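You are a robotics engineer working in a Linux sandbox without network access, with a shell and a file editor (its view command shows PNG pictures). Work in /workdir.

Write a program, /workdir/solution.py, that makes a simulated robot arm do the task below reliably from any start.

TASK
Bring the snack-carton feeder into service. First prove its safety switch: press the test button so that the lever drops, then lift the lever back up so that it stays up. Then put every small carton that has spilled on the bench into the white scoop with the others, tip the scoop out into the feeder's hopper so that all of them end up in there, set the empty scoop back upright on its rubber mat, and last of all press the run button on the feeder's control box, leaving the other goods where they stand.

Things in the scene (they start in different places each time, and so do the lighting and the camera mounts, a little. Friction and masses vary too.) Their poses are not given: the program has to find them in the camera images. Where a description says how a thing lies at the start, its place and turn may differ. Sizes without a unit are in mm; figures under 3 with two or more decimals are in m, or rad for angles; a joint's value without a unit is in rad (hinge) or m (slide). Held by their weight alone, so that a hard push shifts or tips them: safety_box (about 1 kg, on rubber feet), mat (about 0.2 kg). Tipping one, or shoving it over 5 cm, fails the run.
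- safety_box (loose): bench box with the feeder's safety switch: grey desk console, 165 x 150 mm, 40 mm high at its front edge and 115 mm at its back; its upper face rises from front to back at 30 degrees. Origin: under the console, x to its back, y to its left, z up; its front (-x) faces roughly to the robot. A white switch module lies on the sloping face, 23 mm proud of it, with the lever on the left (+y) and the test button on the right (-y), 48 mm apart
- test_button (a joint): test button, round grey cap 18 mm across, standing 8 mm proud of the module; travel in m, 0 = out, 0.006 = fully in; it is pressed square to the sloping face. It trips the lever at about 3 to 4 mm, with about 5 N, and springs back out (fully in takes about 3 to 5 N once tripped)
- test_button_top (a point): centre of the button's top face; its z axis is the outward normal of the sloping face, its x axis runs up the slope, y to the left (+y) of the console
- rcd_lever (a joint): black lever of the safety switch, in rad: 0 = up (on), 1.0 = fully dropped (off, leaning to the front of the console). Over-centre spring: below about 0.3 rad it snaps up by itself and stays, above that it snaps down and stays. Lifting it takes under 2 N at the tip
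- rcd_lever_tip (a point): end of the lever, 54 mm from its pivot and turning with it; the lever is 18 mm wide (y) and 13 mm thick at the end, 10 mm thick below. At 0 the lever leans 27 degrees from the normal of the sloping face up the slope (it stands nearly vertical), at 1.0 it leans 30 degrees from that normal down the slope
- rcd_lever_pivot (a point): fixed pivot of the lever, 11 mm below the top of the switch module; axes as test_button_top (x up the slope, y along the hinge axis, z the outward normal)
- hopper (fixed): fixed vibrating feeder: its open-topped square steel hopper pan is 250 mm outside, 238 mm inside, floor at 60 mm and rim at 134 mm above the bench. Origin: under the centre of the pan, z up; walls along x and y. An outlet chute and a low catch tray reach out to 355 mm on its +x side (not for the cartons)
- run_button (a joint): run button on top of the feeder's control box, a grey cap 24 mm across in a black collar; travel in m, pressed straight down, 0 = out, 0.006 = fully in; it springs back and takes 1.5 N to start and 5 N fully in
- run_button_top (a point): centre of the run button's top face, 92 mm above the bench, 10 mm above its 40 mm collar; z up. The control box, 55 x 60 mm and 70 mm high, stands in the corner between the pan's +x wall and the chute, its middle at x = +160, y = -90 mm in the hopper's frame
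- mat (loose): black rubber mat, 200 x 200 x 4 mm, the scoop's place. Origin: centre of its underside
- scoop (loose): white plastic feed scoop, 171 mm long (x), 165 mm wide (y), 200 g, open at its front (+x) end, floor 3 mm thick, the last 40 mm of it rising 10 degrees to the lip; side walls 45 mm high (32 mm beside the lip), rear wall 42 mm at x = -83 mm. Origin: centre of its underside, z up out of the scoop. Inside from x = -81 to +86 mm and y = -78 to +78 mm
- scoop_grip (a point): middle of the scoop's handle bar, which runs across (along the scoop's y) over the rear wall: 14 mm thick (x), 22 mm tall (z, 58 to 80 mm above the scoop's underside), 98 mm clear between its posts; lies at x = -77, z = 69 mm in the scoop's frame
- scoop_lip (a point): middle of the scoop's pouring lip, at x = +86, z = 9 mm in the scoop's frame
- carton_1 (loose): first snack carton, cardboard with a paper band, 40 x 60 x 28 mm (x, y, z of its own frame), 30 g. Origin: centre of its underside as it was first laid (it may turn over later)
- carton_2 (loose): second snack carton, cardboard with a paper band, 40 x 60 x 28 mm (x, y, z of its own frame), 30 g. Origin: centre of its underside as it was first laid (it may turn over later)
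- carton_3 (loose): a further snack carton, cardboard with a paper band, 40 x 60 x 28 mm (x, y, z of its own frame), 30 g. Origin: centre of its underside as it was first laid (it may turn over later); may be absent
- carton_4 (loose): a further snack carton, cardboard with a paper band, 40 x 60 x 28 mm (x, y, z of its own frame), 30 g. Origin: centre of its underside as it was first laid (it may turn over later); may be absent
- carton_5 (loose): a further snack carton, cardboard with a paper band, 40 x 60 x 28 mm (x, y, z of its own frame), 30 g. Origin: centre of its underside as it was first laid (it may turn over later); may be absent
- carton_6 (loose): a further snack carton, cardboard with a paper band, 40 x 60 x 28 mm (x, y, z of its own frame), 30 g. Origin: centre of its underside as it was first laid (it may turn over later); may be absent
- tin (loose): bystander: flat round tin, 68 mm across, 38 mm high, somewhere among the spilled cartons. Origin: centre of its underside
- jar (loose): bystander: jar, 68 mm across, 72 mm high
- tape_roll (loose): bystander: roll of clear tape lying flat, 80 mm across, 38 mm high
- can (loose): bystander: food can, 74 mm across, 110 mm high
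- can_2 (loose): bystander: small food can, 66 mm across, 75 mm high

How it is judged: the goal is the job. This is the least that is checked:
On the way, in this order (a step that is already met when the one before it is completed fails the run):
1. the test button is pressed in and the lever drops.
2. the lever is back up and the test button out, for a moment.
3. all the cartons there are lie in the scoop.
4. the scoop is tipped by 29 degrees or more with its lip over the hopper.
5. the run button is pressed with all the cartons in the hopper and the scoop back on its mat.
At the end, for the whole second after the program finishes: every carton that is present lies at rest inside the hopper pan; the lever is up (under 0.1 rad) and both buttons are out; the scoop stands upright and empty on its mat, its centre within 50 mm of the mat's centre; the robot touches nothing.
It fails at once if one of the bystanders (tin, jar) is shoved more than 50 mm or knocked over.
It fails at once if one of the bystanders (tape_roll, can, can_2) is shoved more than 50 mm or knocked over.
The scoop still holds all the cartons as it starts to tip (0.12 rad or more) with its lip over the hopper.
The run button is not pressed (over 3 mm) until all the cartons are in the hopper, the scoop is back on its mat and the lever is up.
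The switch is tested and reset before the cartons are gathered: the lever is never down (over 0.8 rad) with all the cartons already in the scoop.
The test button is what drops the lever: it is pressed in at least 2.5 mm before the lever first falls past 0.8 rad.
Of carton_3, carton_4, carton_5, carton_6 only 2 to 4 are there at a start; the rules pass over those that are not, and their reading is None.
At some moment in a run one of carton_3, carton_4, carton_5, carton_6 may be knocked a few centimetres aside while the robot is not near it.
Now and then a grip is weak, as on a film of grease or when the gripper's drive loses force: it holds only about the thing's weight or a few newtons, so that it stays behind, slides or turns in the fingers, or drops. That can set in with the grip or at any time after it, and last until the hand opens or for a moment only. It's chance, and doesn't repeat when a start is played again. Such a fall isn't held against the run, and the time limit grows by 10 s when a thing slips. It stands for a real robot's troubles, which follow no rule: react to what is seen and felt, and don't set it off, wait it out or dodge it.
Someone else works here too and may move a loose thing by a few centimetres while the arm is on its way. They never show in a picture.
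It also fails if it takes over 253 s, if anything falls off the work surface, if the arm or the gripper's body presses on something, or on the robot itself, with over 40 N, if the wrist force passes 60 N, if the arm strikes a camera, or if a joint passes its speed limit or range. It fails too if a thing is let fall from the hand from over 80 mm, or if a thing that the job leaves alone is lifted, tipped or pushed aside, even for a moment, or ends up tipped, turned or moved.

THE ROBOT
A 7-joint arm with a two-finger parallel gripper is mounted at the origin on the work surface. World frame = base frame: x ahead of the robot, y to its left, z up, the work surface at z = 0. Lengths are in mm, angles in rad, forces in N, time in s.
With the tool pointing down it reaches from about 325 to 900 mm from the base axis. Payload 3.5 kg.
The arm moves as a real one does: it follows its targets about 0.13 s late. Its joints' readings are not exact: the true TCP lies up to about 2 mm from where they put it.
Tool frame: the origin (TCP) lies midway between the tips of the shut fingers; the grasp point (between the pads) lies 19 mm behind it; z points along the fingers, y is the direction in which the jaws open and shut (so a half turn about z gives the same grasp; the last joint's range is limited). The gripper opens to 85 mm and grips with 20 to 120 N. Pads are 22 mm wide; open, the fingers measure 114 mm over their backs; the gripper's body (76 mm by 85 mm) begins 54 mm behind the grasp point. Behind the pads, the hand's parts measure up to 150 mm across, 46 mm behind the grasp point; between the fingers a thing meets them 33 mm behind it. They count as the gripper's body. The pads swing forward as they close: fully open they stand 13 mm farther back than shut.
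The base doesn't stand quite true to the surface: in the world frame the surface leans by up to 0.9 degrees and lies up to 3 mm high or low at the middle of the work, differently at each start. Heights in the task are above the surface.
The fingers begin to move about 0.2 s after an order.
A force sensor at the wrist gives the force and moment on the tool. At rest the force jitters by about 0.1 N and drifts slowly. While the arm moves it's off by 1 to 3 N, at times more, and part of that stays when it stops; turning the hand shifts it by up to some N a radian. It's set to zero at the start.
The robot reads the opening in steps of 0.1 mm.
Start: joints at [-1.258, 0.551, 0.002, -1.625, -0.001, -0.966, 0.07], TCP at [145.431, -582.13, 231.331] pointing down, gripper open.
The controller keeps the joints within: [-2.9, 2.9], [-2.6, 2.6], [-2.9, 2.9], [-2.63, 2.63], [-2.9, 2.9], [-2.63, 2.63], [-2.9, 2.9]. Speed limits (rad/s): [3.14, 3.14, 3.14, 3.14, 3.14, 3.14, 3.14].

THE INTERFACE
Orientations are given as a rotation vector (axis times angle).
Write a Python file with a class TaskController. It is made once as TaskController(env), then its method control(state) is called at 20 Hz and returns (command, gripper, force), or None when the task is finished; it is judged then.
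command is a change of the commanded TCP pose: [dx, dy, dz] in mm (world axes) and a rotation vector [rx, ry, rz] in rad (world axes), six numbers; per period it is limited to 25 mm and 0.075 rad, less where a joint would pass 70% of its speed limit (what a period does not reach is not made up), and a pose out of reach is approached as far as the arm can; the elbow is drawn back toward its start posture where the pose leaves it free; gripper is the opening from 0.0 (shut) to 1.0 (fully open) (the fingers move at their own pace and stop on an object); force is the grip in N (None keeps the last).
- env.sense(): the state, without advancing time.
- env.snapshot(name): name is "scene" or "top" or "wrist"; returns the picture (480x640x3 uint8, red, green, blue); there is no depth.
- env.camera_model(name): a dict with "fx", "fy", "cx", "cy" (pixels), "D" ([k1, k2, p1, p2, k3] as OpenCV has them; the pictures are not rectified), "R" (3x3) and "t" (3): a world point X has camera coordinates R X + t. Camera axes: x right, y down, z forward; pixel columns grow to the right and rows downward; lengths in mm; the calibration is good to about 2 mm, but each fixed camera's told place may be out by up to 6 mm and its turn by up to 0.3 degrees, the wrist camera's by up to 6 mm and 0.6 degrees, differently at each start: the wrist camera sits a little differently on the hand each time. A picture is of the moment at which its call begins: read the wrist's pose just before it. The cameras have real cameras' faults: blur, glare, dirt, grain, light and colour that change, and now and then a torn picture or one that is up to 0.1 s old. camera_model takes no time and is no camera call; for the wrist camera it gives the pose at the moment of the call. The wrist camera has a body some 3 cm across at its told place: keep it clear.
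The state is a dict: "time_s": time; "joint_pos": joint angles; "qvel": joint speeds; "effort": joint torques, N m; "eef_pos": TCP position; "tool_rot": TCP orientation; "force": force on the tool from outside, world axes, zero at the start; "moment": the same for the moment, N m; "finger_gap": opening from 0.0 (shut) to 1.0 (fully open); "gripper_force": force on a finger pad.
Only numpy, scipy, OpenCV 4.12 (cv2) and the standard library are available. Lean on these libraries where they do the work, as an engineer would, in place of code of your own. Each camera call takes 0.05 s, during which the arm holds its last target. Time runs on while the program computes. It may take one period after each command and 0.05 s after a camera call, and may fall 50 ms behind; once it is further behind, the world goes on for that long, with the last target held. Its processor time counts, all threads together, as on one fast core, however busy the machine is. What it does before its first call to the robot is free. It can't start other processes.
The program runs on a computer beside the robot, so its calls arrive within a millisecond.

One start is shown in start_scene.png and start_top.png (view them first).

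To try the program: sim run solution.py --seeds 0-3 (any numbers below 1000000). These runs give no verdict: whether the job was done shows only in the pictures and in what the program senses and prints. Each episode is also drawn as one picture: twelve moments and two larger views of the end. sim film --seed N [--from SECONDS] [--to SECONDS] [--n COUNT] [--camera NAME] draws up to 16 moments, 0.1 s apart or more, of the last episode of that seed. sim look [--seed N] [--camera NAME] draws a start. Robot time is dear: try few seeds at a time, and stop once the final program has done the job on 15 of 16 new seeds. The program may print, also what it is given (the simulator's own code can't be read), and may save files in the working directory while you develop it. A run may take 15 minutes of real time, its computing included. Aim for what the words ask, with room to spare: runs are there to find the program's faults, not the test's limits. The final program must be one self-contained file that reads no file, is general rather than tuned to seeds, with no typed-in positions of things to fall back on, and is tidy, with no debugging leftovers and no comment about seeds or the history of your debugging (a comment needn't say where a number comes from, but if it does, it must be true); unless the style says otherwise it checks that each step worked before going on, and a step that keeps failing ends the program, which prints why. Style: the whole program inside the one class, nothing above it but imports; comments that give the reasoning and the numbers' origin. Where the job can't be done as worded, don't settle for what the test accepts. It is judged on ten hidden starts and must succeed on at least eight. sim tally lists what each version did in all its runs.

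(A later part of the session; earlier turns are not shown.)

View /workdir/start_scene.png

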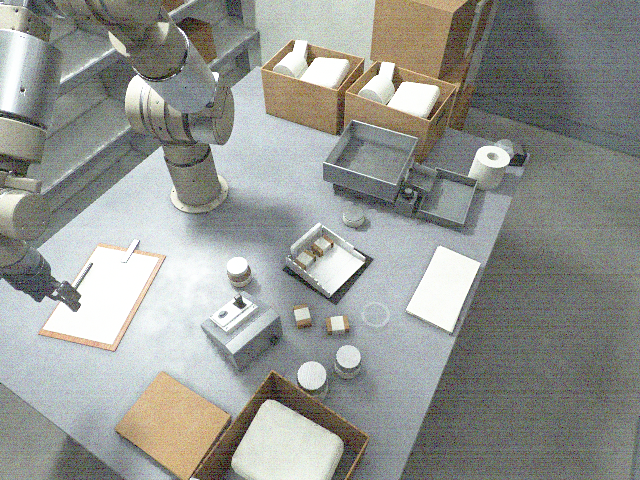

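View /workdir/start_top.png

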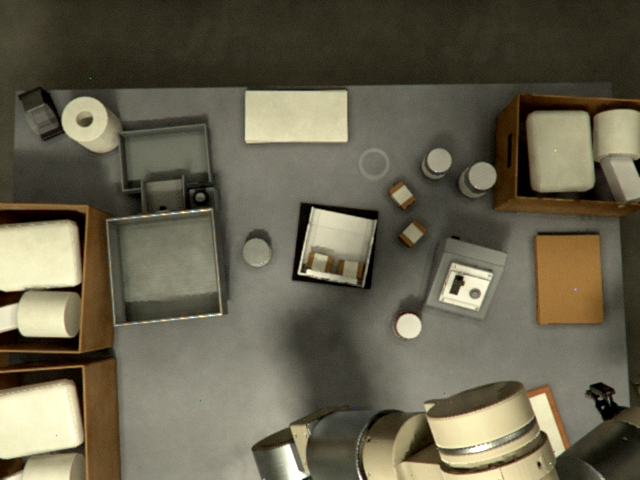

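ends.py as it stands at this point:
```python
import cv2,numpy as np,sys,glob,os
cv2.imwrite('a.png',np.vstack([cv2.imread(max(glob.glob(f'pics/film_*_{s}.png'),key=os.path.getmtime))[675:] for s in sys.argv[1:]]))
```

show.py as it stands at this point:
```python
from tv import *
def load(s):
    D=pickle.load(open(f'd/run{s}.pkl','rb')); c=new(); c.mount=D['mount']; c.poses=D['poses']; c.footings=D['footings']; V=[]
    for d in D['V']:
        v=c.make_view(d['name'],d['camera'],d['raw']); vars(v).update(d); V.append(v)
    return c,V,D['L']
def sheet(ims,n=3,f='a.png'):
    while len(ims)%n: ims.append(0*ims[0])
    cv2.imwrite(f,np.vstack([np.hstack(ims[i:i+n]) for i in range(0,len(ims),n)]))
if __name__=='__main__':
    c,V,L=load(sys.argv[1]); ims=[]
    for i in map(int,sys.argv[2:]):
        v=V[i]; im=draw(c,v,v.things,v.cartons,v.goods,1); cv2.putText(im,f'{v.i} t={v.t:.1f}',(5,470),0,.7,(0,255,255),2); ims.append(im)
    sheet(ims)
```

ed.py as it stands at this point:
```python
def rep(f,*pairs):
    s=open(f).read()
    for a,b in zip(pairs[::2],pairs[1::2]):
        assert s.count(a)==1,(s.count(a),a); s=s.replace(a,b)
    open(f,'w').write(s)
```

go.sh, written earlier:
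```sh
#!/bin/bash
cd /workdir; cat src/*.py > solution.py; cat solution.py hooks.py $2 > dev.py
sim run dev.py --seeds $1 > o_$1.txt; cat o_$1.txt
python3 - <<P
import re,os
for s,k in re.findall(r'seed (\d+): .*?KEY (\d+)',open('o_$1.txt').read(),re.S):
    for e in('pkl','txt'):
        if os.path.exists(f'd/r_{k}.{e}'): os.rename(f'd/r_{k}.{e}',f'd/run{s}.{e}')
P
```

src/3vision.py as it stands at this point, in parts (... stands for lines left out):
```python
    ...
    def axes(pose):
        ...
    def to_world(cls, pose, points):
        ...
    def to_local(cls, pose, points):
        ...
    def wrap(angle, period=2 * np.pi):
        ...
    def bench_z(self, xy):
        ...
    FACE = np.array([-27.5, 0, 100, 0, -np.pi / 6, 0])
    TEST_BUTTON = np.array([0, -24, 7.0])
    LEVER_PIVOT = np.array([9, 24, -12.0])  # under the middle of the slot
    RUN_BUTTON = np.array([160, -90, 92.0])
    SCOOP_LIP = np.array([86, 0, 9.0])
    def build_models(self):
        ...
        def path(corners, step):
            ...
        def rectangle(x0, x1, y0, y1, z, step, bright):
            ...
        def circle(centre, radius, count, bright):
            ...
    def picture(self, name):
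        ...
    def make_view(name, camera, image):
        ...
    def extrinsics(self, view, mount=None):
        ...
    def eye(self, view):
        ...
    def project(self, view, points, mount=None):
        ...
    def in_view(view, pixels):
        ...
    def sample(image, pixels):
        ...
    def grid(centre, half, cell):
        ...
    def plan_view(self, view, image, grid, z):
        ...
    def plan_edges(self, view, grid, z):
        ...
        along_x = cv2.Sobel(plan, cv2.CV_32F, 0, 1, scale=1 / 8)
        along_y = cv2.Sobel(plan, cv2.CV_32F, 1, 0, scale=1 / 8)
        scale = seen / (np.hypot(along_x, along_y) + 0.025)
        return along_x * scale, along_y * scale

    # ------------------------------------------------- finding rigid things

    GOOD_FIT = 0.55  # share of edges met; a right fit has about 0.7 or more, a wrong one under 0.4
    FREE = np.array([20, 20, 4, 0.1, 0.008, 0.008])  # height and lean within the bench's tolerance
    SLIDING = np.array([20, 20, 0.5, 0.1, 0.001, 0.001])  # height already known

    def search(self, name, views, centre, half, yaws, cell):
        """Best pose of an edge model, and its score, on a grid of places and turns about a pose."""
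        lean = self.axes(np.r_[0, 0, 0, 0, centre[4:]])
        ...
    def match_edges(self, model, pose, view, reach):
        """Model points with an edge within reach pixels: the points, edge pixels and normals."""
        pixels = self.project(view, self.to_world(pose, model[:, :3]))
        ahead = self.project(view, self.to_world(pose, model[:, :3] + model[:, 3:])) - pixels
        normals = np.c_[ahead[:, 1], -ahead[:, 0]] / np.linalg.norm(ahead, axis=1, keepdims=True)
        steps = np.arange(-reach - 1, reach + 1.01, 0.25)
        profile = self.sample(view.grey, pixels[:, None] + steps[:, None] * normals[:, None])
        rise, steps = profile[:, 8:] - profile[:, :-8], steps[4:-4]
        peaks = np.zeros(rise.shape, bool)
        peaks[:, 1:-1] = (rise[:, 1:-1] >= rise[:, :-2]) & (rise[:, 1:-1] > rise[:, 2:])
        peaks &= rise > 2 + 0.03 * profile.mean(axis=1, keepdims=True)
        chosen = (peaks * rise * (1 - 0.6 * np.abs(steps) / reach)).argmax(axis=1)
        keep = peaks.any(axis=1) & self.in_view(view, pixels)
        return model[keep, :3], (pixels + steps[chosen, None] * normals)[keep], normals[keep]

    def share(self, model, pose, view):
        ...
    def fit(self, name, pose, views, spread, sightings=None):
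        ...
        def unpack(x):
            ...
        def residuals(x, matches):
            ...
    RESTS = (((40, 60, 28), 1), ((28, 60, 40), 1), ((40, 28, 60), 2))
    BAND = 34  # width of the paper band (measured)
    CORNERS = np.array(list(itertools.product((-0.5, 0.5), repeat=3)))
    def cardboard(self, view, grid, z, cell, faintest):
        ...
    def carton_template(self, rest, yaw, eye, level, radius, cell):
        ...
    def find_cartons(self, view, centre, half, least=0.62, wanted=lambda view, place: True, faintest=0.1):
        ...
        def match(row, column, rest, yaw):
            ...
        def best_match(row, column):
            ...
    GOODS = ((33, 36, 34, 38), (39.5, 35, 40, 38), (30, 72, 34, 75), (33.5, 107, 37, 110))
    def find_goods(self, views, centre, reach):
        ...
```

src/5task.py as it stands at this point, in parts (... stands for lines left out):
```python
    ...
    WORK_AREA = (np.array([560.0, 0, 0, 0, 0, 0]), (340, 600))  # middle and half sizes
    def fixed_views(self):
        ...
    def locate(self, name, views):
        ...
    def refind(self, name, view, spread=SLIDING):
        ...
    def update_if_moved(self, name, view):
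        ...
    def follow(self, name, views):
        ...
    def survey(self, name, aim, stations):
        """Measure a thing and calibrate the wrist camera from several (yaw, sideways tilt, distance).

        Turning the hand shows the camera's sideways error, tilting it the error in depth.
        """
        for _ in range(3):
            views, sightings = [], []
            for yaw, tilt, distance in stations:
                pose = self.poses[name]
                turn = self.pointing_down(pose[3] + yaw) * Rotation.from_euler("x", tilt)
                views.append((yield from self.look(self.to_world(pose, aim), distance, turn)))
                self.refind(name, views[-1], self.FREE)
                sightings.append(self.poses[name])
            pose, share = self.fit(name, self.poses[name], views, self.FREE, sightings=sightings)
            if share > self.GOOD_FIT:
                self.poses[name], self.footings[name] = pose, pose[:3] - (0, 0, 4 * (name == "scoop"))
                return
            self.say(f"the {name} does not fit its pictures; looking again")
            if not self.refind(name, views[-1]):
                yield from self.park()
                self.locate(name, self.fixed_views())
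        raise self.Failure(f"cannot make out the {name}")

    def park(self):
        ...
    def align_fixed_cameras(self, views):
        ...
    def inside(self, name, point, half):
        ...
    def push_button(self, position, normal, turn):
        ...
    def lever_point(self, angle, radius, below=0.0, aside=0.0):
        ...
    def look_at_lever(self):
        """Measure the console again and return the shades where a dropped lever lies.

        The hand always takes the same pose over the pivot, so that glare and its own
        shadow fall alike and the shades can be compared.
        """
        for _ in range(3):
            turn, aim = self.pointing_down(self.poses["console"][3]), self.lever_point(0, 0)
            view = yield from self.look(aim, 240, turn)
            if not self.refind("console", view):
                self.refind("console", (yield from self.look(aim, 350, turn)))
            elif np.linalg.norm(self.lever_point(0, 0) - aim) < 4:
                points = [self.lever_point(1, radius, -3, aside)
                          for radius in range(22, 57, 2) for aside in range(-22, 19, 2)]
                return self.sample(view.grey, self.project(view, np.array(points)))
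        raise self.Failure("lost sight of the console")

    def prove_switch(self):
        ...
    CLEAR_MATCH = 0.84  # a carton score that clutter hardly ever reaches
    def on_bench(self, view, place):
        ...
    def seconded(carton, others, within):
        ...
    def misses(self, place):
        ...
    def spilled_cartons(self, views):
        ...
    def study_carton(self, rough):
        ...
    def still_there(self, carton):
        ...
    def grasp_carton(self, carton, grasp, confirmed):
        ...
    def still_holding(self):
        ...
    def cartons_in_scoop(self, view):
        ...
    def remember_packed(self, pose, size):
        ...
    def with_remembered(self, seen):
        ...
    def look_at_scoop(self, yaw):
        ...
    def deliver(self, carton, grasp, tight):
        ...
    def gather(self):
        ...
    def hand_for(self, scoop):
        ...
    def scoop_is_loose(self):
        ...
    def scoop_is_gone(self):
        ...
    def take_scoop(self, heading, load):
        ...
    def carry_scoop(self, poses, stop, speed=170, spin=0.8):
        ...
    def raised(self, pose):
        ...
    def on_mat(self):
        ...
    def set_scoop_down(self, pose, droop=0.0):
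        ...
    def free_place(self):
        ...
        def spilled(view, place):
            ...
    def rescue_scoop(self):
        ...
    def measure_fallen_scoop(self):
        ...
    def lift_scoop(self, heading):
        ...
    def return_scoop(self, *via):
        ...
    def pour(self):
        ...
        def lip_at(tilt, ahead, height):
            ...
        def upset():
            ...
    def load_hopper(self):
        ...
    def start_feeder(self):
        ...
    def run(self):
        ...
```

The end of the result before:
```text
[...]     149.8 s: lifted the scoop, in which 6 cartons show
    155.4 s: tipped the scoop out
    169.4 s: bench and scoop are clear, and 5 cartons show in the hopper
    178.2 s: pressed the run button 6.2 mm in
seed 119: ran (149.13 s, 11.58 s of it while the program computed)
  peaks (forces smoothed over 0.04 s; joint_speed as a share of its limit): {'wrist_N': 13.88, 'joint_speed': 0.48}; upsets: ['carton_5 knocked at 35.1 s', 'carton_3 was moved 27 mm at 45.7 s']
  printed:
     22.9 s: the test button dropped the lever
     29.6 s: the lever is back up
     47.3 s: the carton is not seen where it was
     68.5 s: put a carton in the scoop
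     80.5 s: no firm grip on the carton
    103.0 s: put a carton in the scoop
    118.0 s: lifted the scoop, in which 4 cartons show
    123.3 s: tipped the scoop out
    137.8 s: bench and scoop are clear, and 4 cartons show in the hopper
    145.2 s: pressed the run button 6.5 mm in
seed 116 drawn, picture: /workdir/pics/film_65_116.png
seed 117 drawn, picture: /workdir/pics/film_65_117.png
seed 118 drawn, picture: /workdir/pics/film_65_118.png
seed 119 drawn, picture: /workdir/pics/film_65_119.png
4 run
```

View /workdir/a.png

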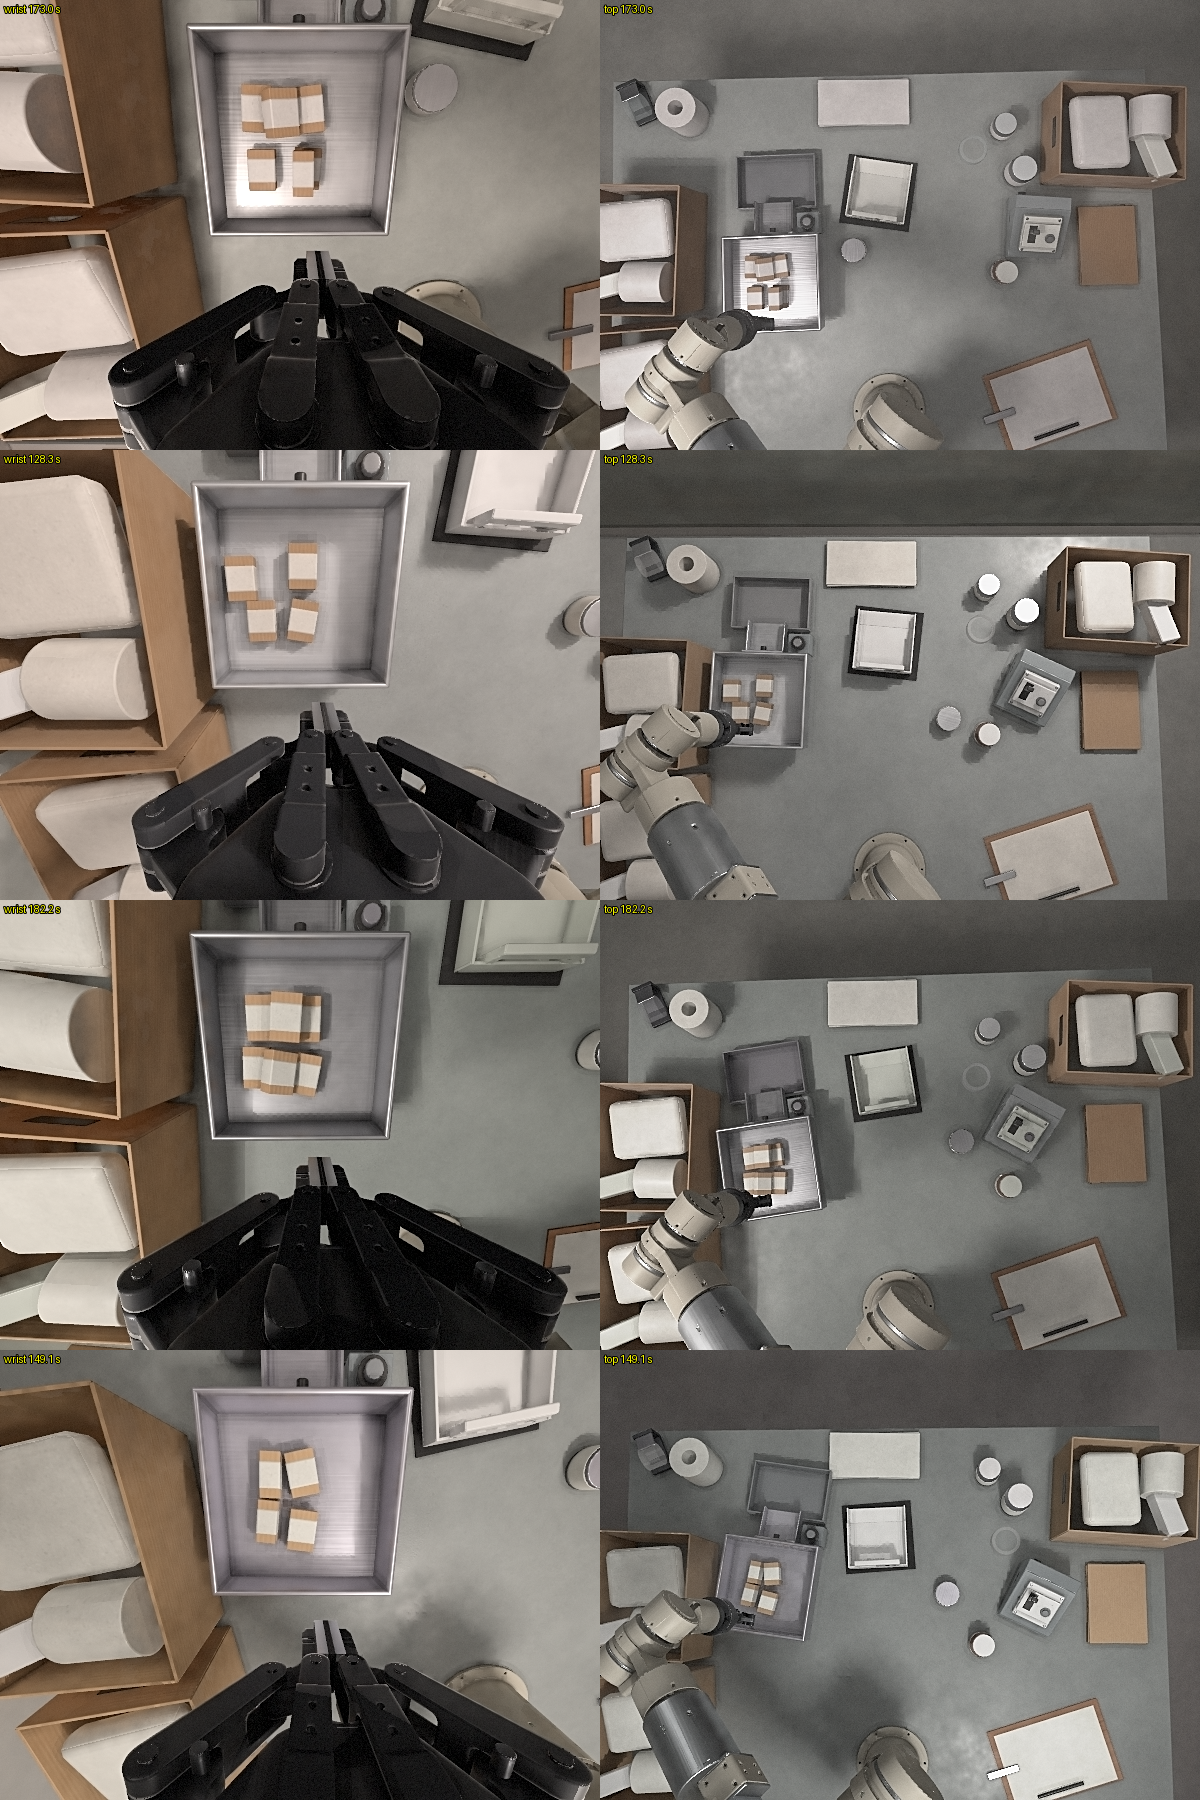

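```bash
cd /workdir && sim run solution.py --seeds 120-123 2>&1 | tee final/120.txt; python3 ends.py 120 121 122 123
```

View /workdir/a.png

```text
seed 120: ran (43.88 s, 5.33 s of it while the program computed)
  peaks (forces smoothed over 0.04 s; joint_speed as a share of its limit): {'wrist_N': 1.38, 'joint_speed': 0.52}
  printed:
      9.8 s: the console does not fit its pictures; looking again
     23.9 s: the console does not fit its pictures; looking again
     38.0 s: the console does not fit its pictures; looking again
     41.4 s: giving up: cannot make out the console
seed 121: ran (147.46 s, 14.51 s of it while the program computed)
  peaks (forces smoothed over 0.04 s; joint_speed as a share of its limit): {'wrist_N': 12.6, 'joint_speed': 0.52}; upsets: ['carton_4 was moved 15 mm at 46.9 s', 'carton_4 knocked at 56.7 s']
  printed:
     22.6 s: the test button dropped the lever
     29.7 s: the lever is back up
     52.5 s: no firm grip on the carton
     73.7 s: put a carton in the scoop
     94.4 s: put a carton in the scoop
    116.6 s: lifted the scoop, in which 4 cartons show
    122.1 s: tipped the scoop out
    135.5 s: bench and scoop are clear, and 4 cartons show in the hopper
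    143.5 s: pressed the run button 6.3 mm in
seed 122: ran (126.92 s, 9.67 s of it while the program computed)
  peaks (forces smoothed over 0.04 s; joint_speed as a share of its limit): {'wrist_N': 13.37, 'joint_speed': 0.5}; upsets: ['carton_6 knocked at 33.9 s', 'carton_4 was moved 25 mm at 46.5 s']
  printed:
     22.4 s: the test button dropped the lever
     29.1 s: the lever is back up
     60.8 s: put a carton in the scoop
     79.9 s: put a carton in the scoop
     95.6 s: lifted the scoop, in which 4 cartons show
    101.2 s: tipped the scoop out
    114.5 s: bench and scoop are clear, and 4 cartons show in the hopper
    123.0 s: pressed the run button 6.4 mm in
seed 123: ran (129.9 s, 9.85 s of it while the program computed)
  peaks (forces smoothed over 0.04 s; joint_speed as a share of its limit): {'wrist_N': 13.26, 'joint_speed': 0.6}; upsets: ['carton_4 was moved 18 mm at 4.5 s', 'carton_6 knocked at 60.8 s']
  printed:
     23.1 s: the test button dropped the lever
     29.9 s: the lever is back up
     59.8 s: put a carton in the scoop
     81.1 s: put a carton in the scoop
     97.4 s: lifted the scoop, in which 4 cartons show
    103.2 s: tipped the scoop out
    118.9 s: bench and scoop are clear, and 4 cartons show in the hopper
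    126.0 s: pressed the run button 6.2 mm in
seed 120 drawn, picture: /workdir/pics/film_69_120.png
seed 121 drawn, picture: /workdir/pics/film_69_121.png
seed 122 drawn, picture: /workdir/pics/film_69_122.png
seed 123 drawn, picture: /workdir/pics/film_69_123.png
4 run
```

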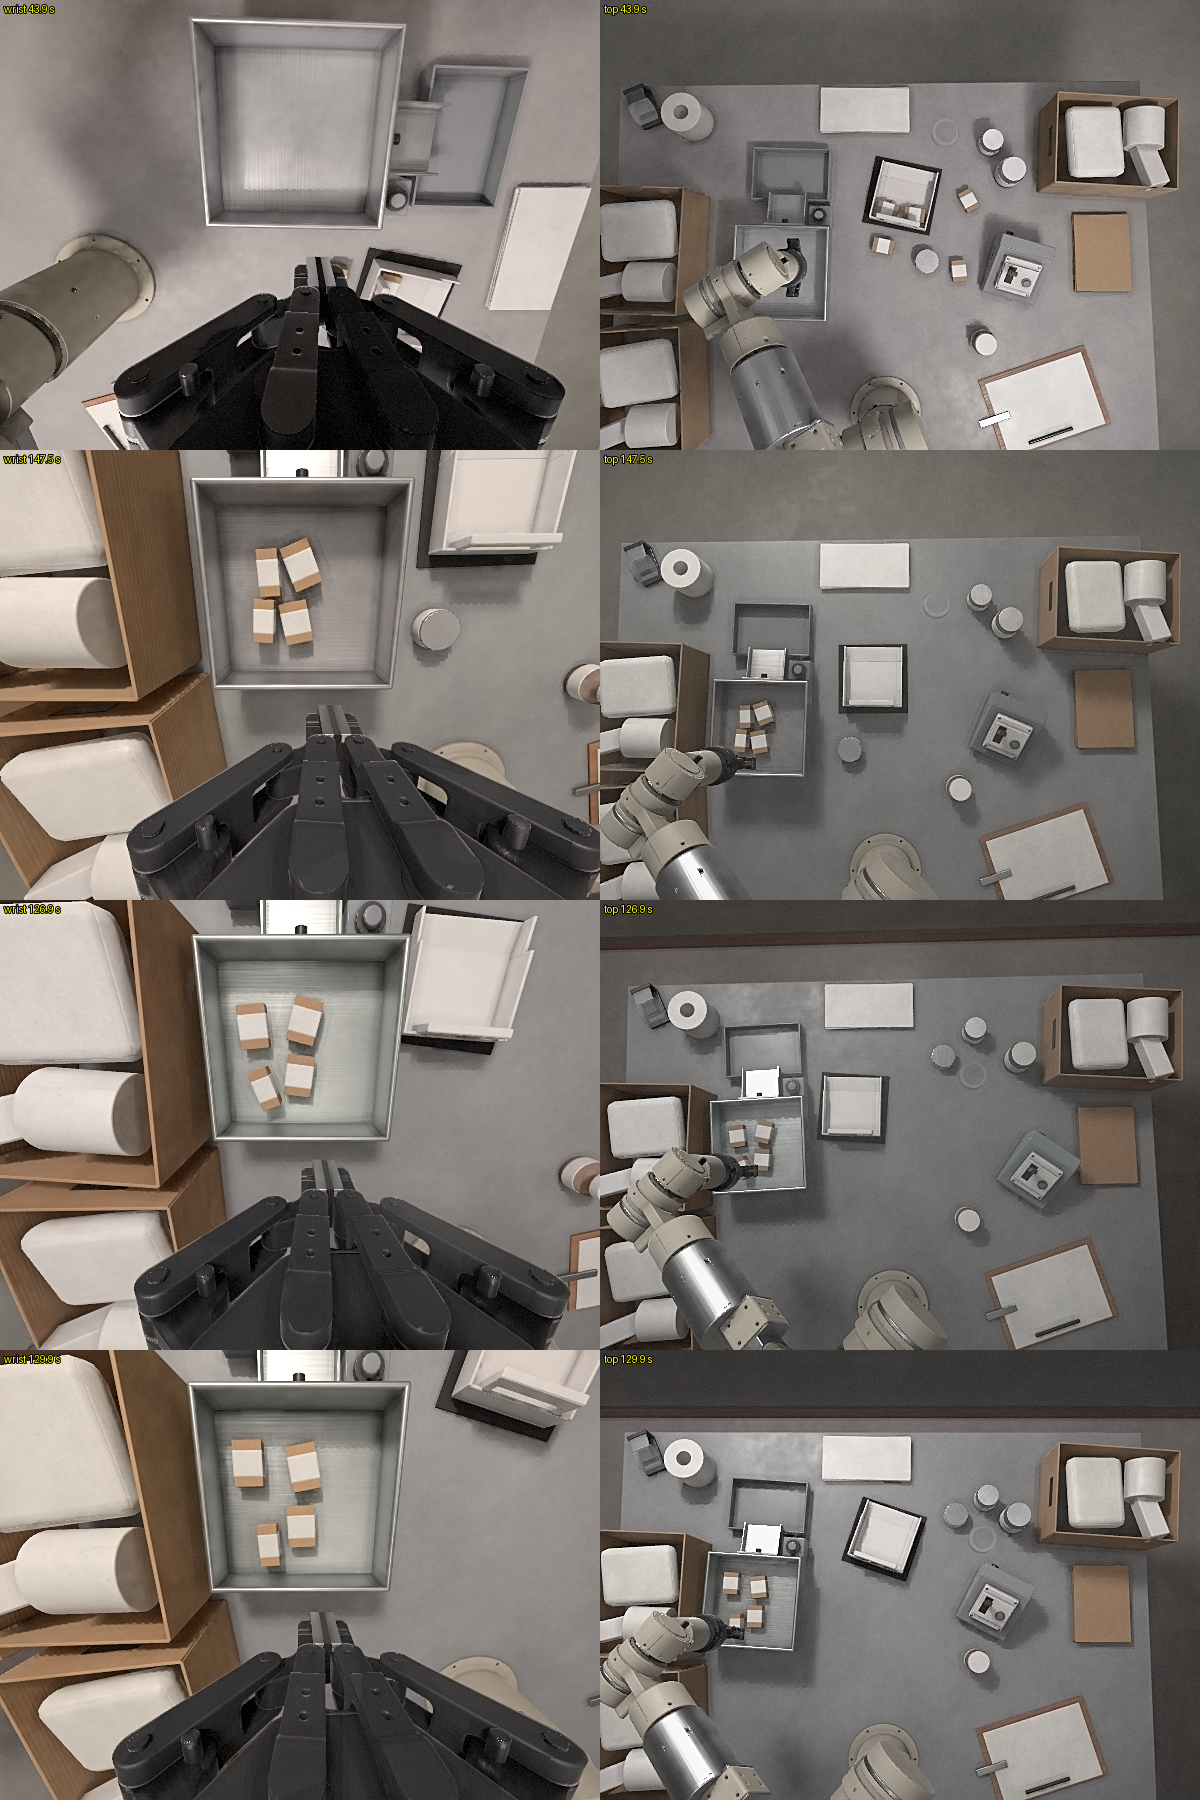

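```bash
cd /workdir && cat > h_s.py <<'E'

_B2=TaskController
class TaskController(_B2):
    def say(s,t):
        super().say(t)
        if 'does not fit' in t: raise s.Failure('stop')
E
./go.sh 120 h_s.py; cat d/run120.txt; python3 show.py 120 0 1 2 3 4
```

View /workdir/a.png

```text
seed 120: ran (11.43 s, 2.78 s of it while the program computed)
  peaks (forces smoothed over 0.04 s; joint_speed as a share of its limit): {'wrist_N': 1.38, 'joint_speed': 0.52}
  printed:
    KEY 05296480
      9.9 s: the console does not fit its pictures; looking again
      9.9 s: giving up: stop
seed 120 drawn, picture: /workdir/pics/film_70_120.png
1 run
  0.0   search console [0, 1] [ 396.   -376.      0.     -0.32] 0.73
  0.0   search scoop [0, 1] [616.   -68.     0.    -0.26] 0.81
  0.0   search hopper [0, 1] [400.   260.     0.    -0.02] 0.39
  4.8   fit console [2] [ 396.52 -371.39   -1.71] [-16.97   0.25  -0.15] share 0.64
  7.2   fit console [3] [ 394.85 -369.55   -1.26] [-17.37   0.31  -0.38] share 0.88
  9.9   fit console [4] [ 391.56 -370.56   -0.92] [-17.68   0.51  -0.52] share 0.53
  9.9   fit console [2, 3, 4] [ 393.02 -371.8    -2.21] [-17.44   0.66  -0.73] share 0.54 [0. 0. 0. 0. 0. 0.]
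  9.9   SAY the console does not fit its pictures; looking again
  9.9   SAY giving up: stop
```

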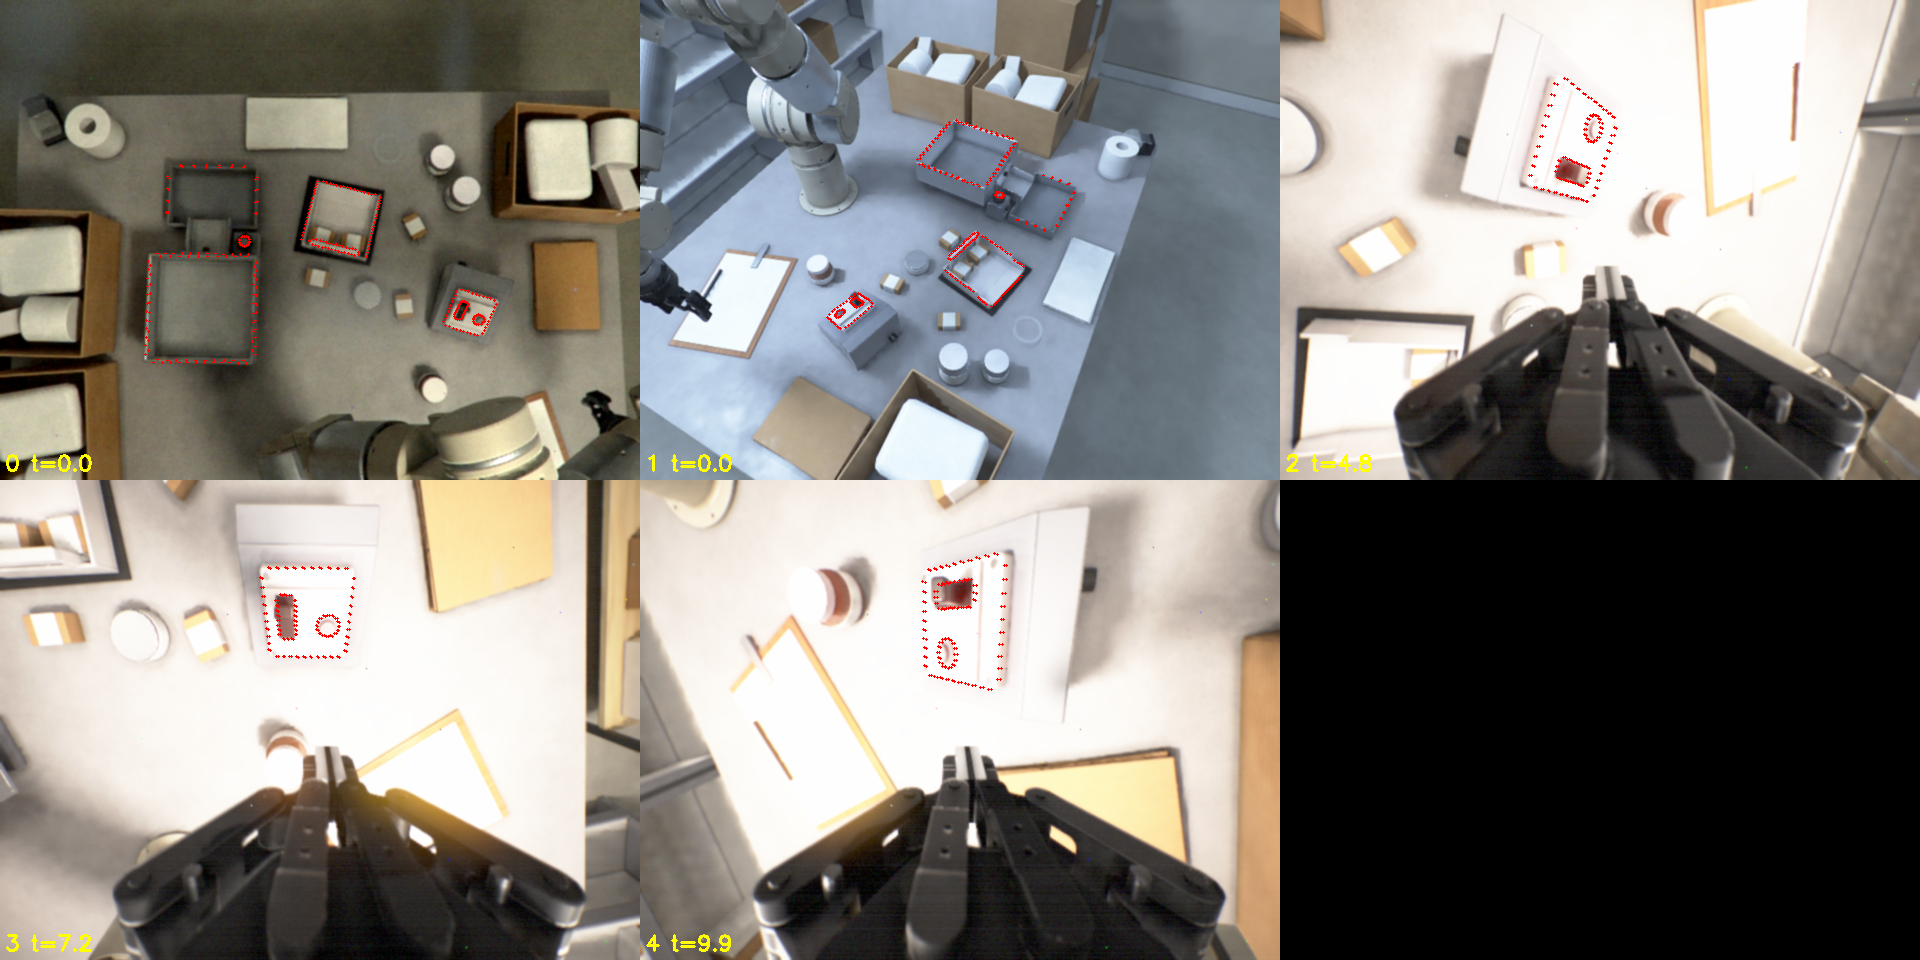

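```bash
cd /workdir && sed -i "s|^src=.*|T=open('solution.py').read(); src=textwrap.dedent(T[T.index('    def match_edges'):T.index('    def share')])|" sh.py && python3 sh.py
```

```text
120  console right 0.54 wrong 0.28 |
120  console right 0.81 wrong 0.28 |
120  console right 0.83 wrong 0.28 |
24  console right 0.47 wrong 0.32 | scoop right 0.53 wrong 0.46 | hopper right 0.96 wrong 0.44 |
24  console right 0.50 wrong 0.33 | scoop right 0.84 wrong 0.46 | hopper right 0.98 wrong 0.44 |
24  console right 0.50 wrong 0.37 | scoop right 0.87 wrong 0.53 | hopper right 0.98 wrong 0.47 |
9  console right 0.82 wrong 0.41 | scoop right 0.93 wrong 0.60 | hopper right 0.82 wrong 0.35 |
9  console right 0.82 wrong 0.36 | scoop right 0.93 wrong 0.60 | hopper right 0.82 wrong 0.35 |
9  console right 0.82 wrong 0.38 | scoop right 0.93 wrong 0.60 | hopper right 0.82 wrong 0.35 |
28  console right 0.56 wrong 0.29 | scoop right 0.85 wrong 0.57 | hopper right 0.86 wrong 0.39 |
28  console right 0.56 wrong 0.29 | scoop right 0.85 wrong 0.57 | hopper right 0.86 wrong 0.39 |
28  console right 0.56 wrong 0.29 | scoop right 0.85 wrong 0.57 | hopper right 0.86 wrong 0.39 |
25  console right 0.68 wrong 0.41 | scoop right 0.89 wrong 0.49 | hopper right 0.88 wrong 0.37 |
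25  console right 0.68 wrong 0.41 | scoop right 0.89 wrong 0.49 | hopper right 0.88 wrong 0.40 |
25  console right 0.68 wrong 0.41 | scoop right 0.89 wrong 0.49 | hopper right 0.88 wrong 0.40 |
110  console right 0.78 wrong 0.28 |
110  console right 0.78 wrong 0.32 |
110  console right 0.78 wrong 0.32 |
108  console right 0.38 wrong 0.33 | scoop right 0.98 wrong 0.62 | hopper right 0.97 wrong 0.38 |
108  console right 0.38 wrong 0.32 | scoop right 0.98 wrong 0.62 | hopper right 0.97 wrong 0.38 |
108  console right 0.38 wrong 0.32 | scoop right 0.98 wrong 0.62 | hopper right 0.97 wrong 0.38 |
21  console right 0.81 wrong 0.37 | scoop right 0.90 wrong 0.51 | hopper right 0.90 wrong 0.28 |
21  console right 0.81 wrong 0.37 | scoop right 0.90 wrong 0.51 | hopper right 0.90 wrong 0.28 |
21  console right 0.81 wrong 0.37 | scoop right 0.90 wrong 0.51 | hopper right 0.90 wrong 0.28 |
```

```bash
cd /workdir && for n in console scoop hopper cap; do echo $n $(grep -H "fit $n" d/run*.txt | sed -E 's/d.run([0-9]+).*share ([0-9.]+).*/\2(\1)/' | sort | head -12); done
python3 - <<'E'
from ed import rep
rep('src/3vision.py','''        peaks &= rise > 2 + 0.03 * profile.mean(axis=1, keepdims=True)
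''','''        # Grain grows with brightness, but near white the camera flattens grain and edges alike.
        peaks &= rise > np.interp(profile.mean(axis=1, keepdims=True), (0, 170, 245), (2, 7, 3))
''','a right fit has about 0.7 or more, a wrong one under 0.4','right fits mostly have over 0.7, wrong ones under 0.5')
rep('src/5task.py','''        for _ in range(3):
            views, sightings = [], []
''','''        for slant in (1, 0.6, -0.6):  # other angles on a retry, to be rid of glare
            views, sightings = [], []
''','Rotation.from_euler("x", tilt)','Rotation.from_euler("x", slant * tilt)')
rep('src/5task.py','(1, 0.6, -0.6)','(1, 0.65, 0.3)')
E
./go.sh 120; grep -E "SAY|fit|place|cartons|grasp|goods|lever" d/run120.txt | cut -c1-220
```

```text
console 0.41(28) 0.51(27) 0.53(120) 0.54(108) 0.54(120) 0.54(27) 0.56(28) 0.56(28) 0.62(24) 0.64(120) 0.67(22) 0.67(27)
scoop 0.09(11) 0.15(2) 0.16(2) 0.18(2) 0.21(11) 0.21(11) 0.21(2) 0.22(2) 0.23(11) 0.23(2) 0.24(11) 0.26(11)
hopper 0.46(3) 0.69(3) 0.76(9) 0.81(26) 0.83(9) 0.84(22) 0.84(3) 0.85(113) 0.85(28) 0.86(113) 0.86(25) 0.86(25)
cap 0.69(26) 0.75(1) 0.88(24) 0.88(6) 0.94(12) 0.94(21) 0.94(22) 0.94(25) 0.94(9) 1.00(20) 1.00(23) 1.00(27)
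seed 120: ran (160.81 s, 13.71 s of it while the program computed)
  peaks (forces smoothed over 0.04 s; joint_speed as a share of its limit): {'wrist_N': 12.26, 'joint_speed': 0.52}
  printed:
    KEY 05296480
     21.9 s: the test button dropped the lever
     29.0 s: the lever is back up
     60.7 s: put a carton in the scoop
     81.1 s: put a carton in the scoop
     90.2 s: the carton is not seen where it was
    111.5 s: put a carton in the scoop
    128.1 s: lifted the scoop, in which 3 cartons show
    133.8 s: tipped the scoop out
    148.5 s: bench and scoop are clear, and 4 cartons show in the hopper
    156.7 s: pressed the run button 6.3 mm in
seed 120 drawn, picture: /workdir/pics/film_71_120.png
1 run
  4.4   fit console [2] [ 396.12 -371.41   -2.01] [-17.17   0.35  -0.23] share 0.91
  6.8   fit console [3] [ 394.77 -369.72   -1.53] [-17.42   0.29  -0.49] share 0.96
  9.5   fit console [4] [ 391.22 -370.93   -0.34] [-17.8    0.64  -0.73] share 0.79
  9.5   fit console [2, 3, 4] [ 392.66 -372.16   -2.16] [-17.58   0.77  -0.99] share 0.81 [-2.83  0.18  0.03  0.11  0.1   0.04]
 12.3   fit console [5] [ 391.6  -372.38   -2.05] [-17.8    0.77  -0.99] share 1.00
 12.3   lever view 5 [1.]
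 21.9   fit console [6] [ 391.75 -372.52   -2.06] [-17.73   0.77  -0.99] share 0.94
 21.9   lever view 6 [0.51 1.  ]
 21.9   SAY the test button dropped the lever
 29.0   fit console [7] [ 391.66 -372.29   -2.06] [-17.72   0.77  -0.99] share 0.99
 29.0   lever view 7 [1.   0.51 1.  ]
 29.0   SAY the lever is back up
 30.6   fit scoop [8] [615.8  -60.03  -3.53] [-14.35   1.08   0.43] share 0.67
 31.9   fit scoop [9] [613.42 -59.84   1.93] [-14.44   1.     0.25] share 0.67
 31.9   fit scoop [8, 9] [613.33 -59.99   0.32] [-14.47   0.85   0.14] share 0.66 [-3.05  1.87 -0.5   0.42  0.13  0.11]
 34.5   fit hopper [10] [396.1  273.9   -8.85] [-2.59  0.22  0.15] share 0.82
 35.7   fit hopper [11] [396.26 274.51  -9.05] [-2.66  0.43  0.21] share 0.86
 35.7   fit hopper [10, 11] [396.25 274.53  -8.65] [-2.71  0.42  0.2 ] share 0.81 [-3.2   1.59 -0.18  0.38  0.18  0.05]
 37.5   cartons top 13 z-4.4 ['468,2,165d h28:0.88', '598,-248,118d h28:0.87', '395,-218,93d h40:0.87']
 37.5   cartons scene 14 z-4.4 ['595,-245,118d h28:0.89', '468,2,165d h28:0.87', '392,-212,93d h28:0.83']
 37.5   cartons top 13 z4.3 ['576,-15,162d h40:0.81', '556,-90,168d h28:0.80']
 43.0   fit console [15] [ 395.71 -368.07   -2.07] [-18.19   0.77  -0.98] share 0.68
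 43.0   cartons wrist 15 z-2.2 ['598,-244,115d h28:0.83']
 43.0   cartons wrist 16 z-2.2 ['598,-245,117d h28:0.86']
 43.0   cartons wrist 15 z-2.2 ['598,-244,115d h28:0.83', '445,-114,57d h28:0.66', '706,-344,60d h28:0.57', '692,-322,111d h40:0.56']
 43.0   cartons wrist 16 z-2.2 ['598,-245,117d h28:0.86', '691,-334,96d h28:0.59', '601,-128,163d h28:0.56']
 43.0   goods ['762,-313 r34 z73:0.68', '672,-359 r37 z108:0.43', '550,-91 r34 z36:0.30', '562,-99 r34 z73:0.28', '666,-135 r34 z36:0.26']
 43.0   grasp [ 598.   -245.      4.96] yaw 6.75 lean 0.00 w 40 open 60 room 30.2
 47.6   cartons wrist 17 z-2.2 ['600,-240,113d h40:0.64']
 54.8   fit scoop [18] [613.48 -60.21   0.49] [-14.53   0.84   0.14] share 0.91
 54.8   cartons wrist 18 z4.5 ['573,-12,163d h28:0.92', '556,-89,170d h28:0.86']
 54.8   place [-5.45 42.08 34.12]
 60.7   SAY put a carton in the scoop
 64.2   cartons wrist 19 z-4.7 ['470,4,167d h28:0.81']
 64.2   cartons wrist 20 z-4.7 ['469,2,165d h28:0.79', '481,-106,88d h28:0.66', '542,-44,72d h28:0.58']
 64.2   cartons wrist 19 z-4.7 ['469,4,167d h28:0.81', '439,-108,127d h28:0.63']
 64.2   cartons wrist 20 z-4.7 ['469,2,165d h28:0.79', '481,-106,88d h28:0.69']
 64.2   goods ['483,8 r34 z70:0.26', '475,8 r34 z33:0.25']
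 64.2   grasp [469.     4.    -1.15] yaw 6.05 lean 0.00 w 60 open 80 room 31.0
 68.3   cartons wrist 21 z-4.7 []
 68.3   cartons wrist 21 z-4.7 ['470,2,167d h28:0.61']
 75.2   fit scoop [22] [613.82 -60.36   0.37] [-14.65   0.83   0.14] share 0.66
 75.2   cartons wrist 22 z4.4 ['623,-24,165d h28:0.90', '573,-12,163d h28:0.86', '555,-89,168d h28:0.80']
 75.2   place [ -2.34 -31.94  26.52]
 81.1   SAY put a carton in the scoop
 85.4   fit console [23] [ 390.02 -369.14   -2.08] [-17.9    0.77  -0.99] share 0.87
 85.4   cartons wrist 23 z-3.1 ['395,-213,90d h28:0.78']
 85.4   cartons wrist 24 z-3.1 ['395,-213,95d h28:0.85']
 85.4   cartons wrist 23 z-3.1 ['395,-213,90d h28:0.78', '438,-308,3d h40:0.59', '395,-300,172d h28:0.66', '356,-296,-2d h28:0.62', '478,-92,110d h40:0.58', '492,-320,10d h28:0.58', '551,-315,80d h28:0.56']
 85.4   cartons wrist 24 z-3.1 ['395,-213,95d h28:0.85', '377,-303,170d h28:0.74', '446,-310,0d h28:0.57', '383,-285,84d h40:0.56']
 85.4   goods ['423,-123 r34 z35:0.36']
 85.4   grasp [ 395.   -213.      0.47] yaw 1.66 lean 0.00 w 60 open 80 room 32.3
 90.2   cartons wrist 25 z-3.1 []
 90.2   cartons wrist 25 z-3.1 []
 90.2   SAY the carton is not seen where it was
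 94.2   cartons wrist 26 z-3.1 ['395,-213,93d h28:0.88', '395,-362,141d h60:0.60']
 94.2   cartons wrist 27 z-3.1 ['395,-213,95d h28:0.82']
 94.2   goods ['423,-125 r34 z35:0.35', '427,-123 r40 z35:0.34']
 94.2   grasp [ 395.   -213.      0.43] yaw 1.63 lean 0.00 w 60 open 80 room 32.5
105.3   fit scoop [28] [613.94 -60.61   0.3 ] [-14.58   0.83   0.14] share 0.65
105.3   cartons wrist 28 z4.3 ['573,-13,162d h28:0.84', '624,-26,168d h28:0.84', '551,-88,-9d h40:0.75', '609,-91,167d h40:0.73']
105.3   place [ 42.78 -31.96  21.58]
111.5   SAY put a carton in the scoop
114.9   cartons top 30 z-4.4 []
114.9   cartons scene 31 z-4.4 []
117.8   cartons wrist 32 z-4.4 ['203,-256,90d h28:0.65']
121.5   fit scoop [33] [613.59 -59.91   0.67] [-14.69   0.8    0.14] share 0.88
121.5   cartons wrist 33 z4.7 ['557,-88,168d h28:0.82', '642,-102,163d h28:0.83', '573,-12,163d h28:0.81', '630,-30,163d h40:0.76', '602,-91,165d h28:0.77']
128.1   SAY lifted the scoop, in which 3 cartons show
133.8   SAY tipped the scoop out
144.4   fit scoop [36] [615.28 -60.92   0.27] [-14.63  -0.     0.  ] share 0.96
144.4   cartons wrist 36 z4.3 []
146.9   cartons top 38 z-4.4 []
146.9   cartons scene 39 z-4.4 []
148.5   cartons wrist 40 z51.3 []
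148.5   cartons scene 41 z51.3 ['356,277,84d h28:0.88', '409,350,72d h28:0.80', '421,282,84d h28:0.76', '349,335,103d h28:0.71']
148.5   SAY bench and scoop are clear, and 4 cartons show in the hopper
152.1   fit cap [42] [397.79 274.11  -8.65] [-2.71  0.42  0.2 ] share 1.00
156.7   SAY pressed the run button 6.3 mm in
```

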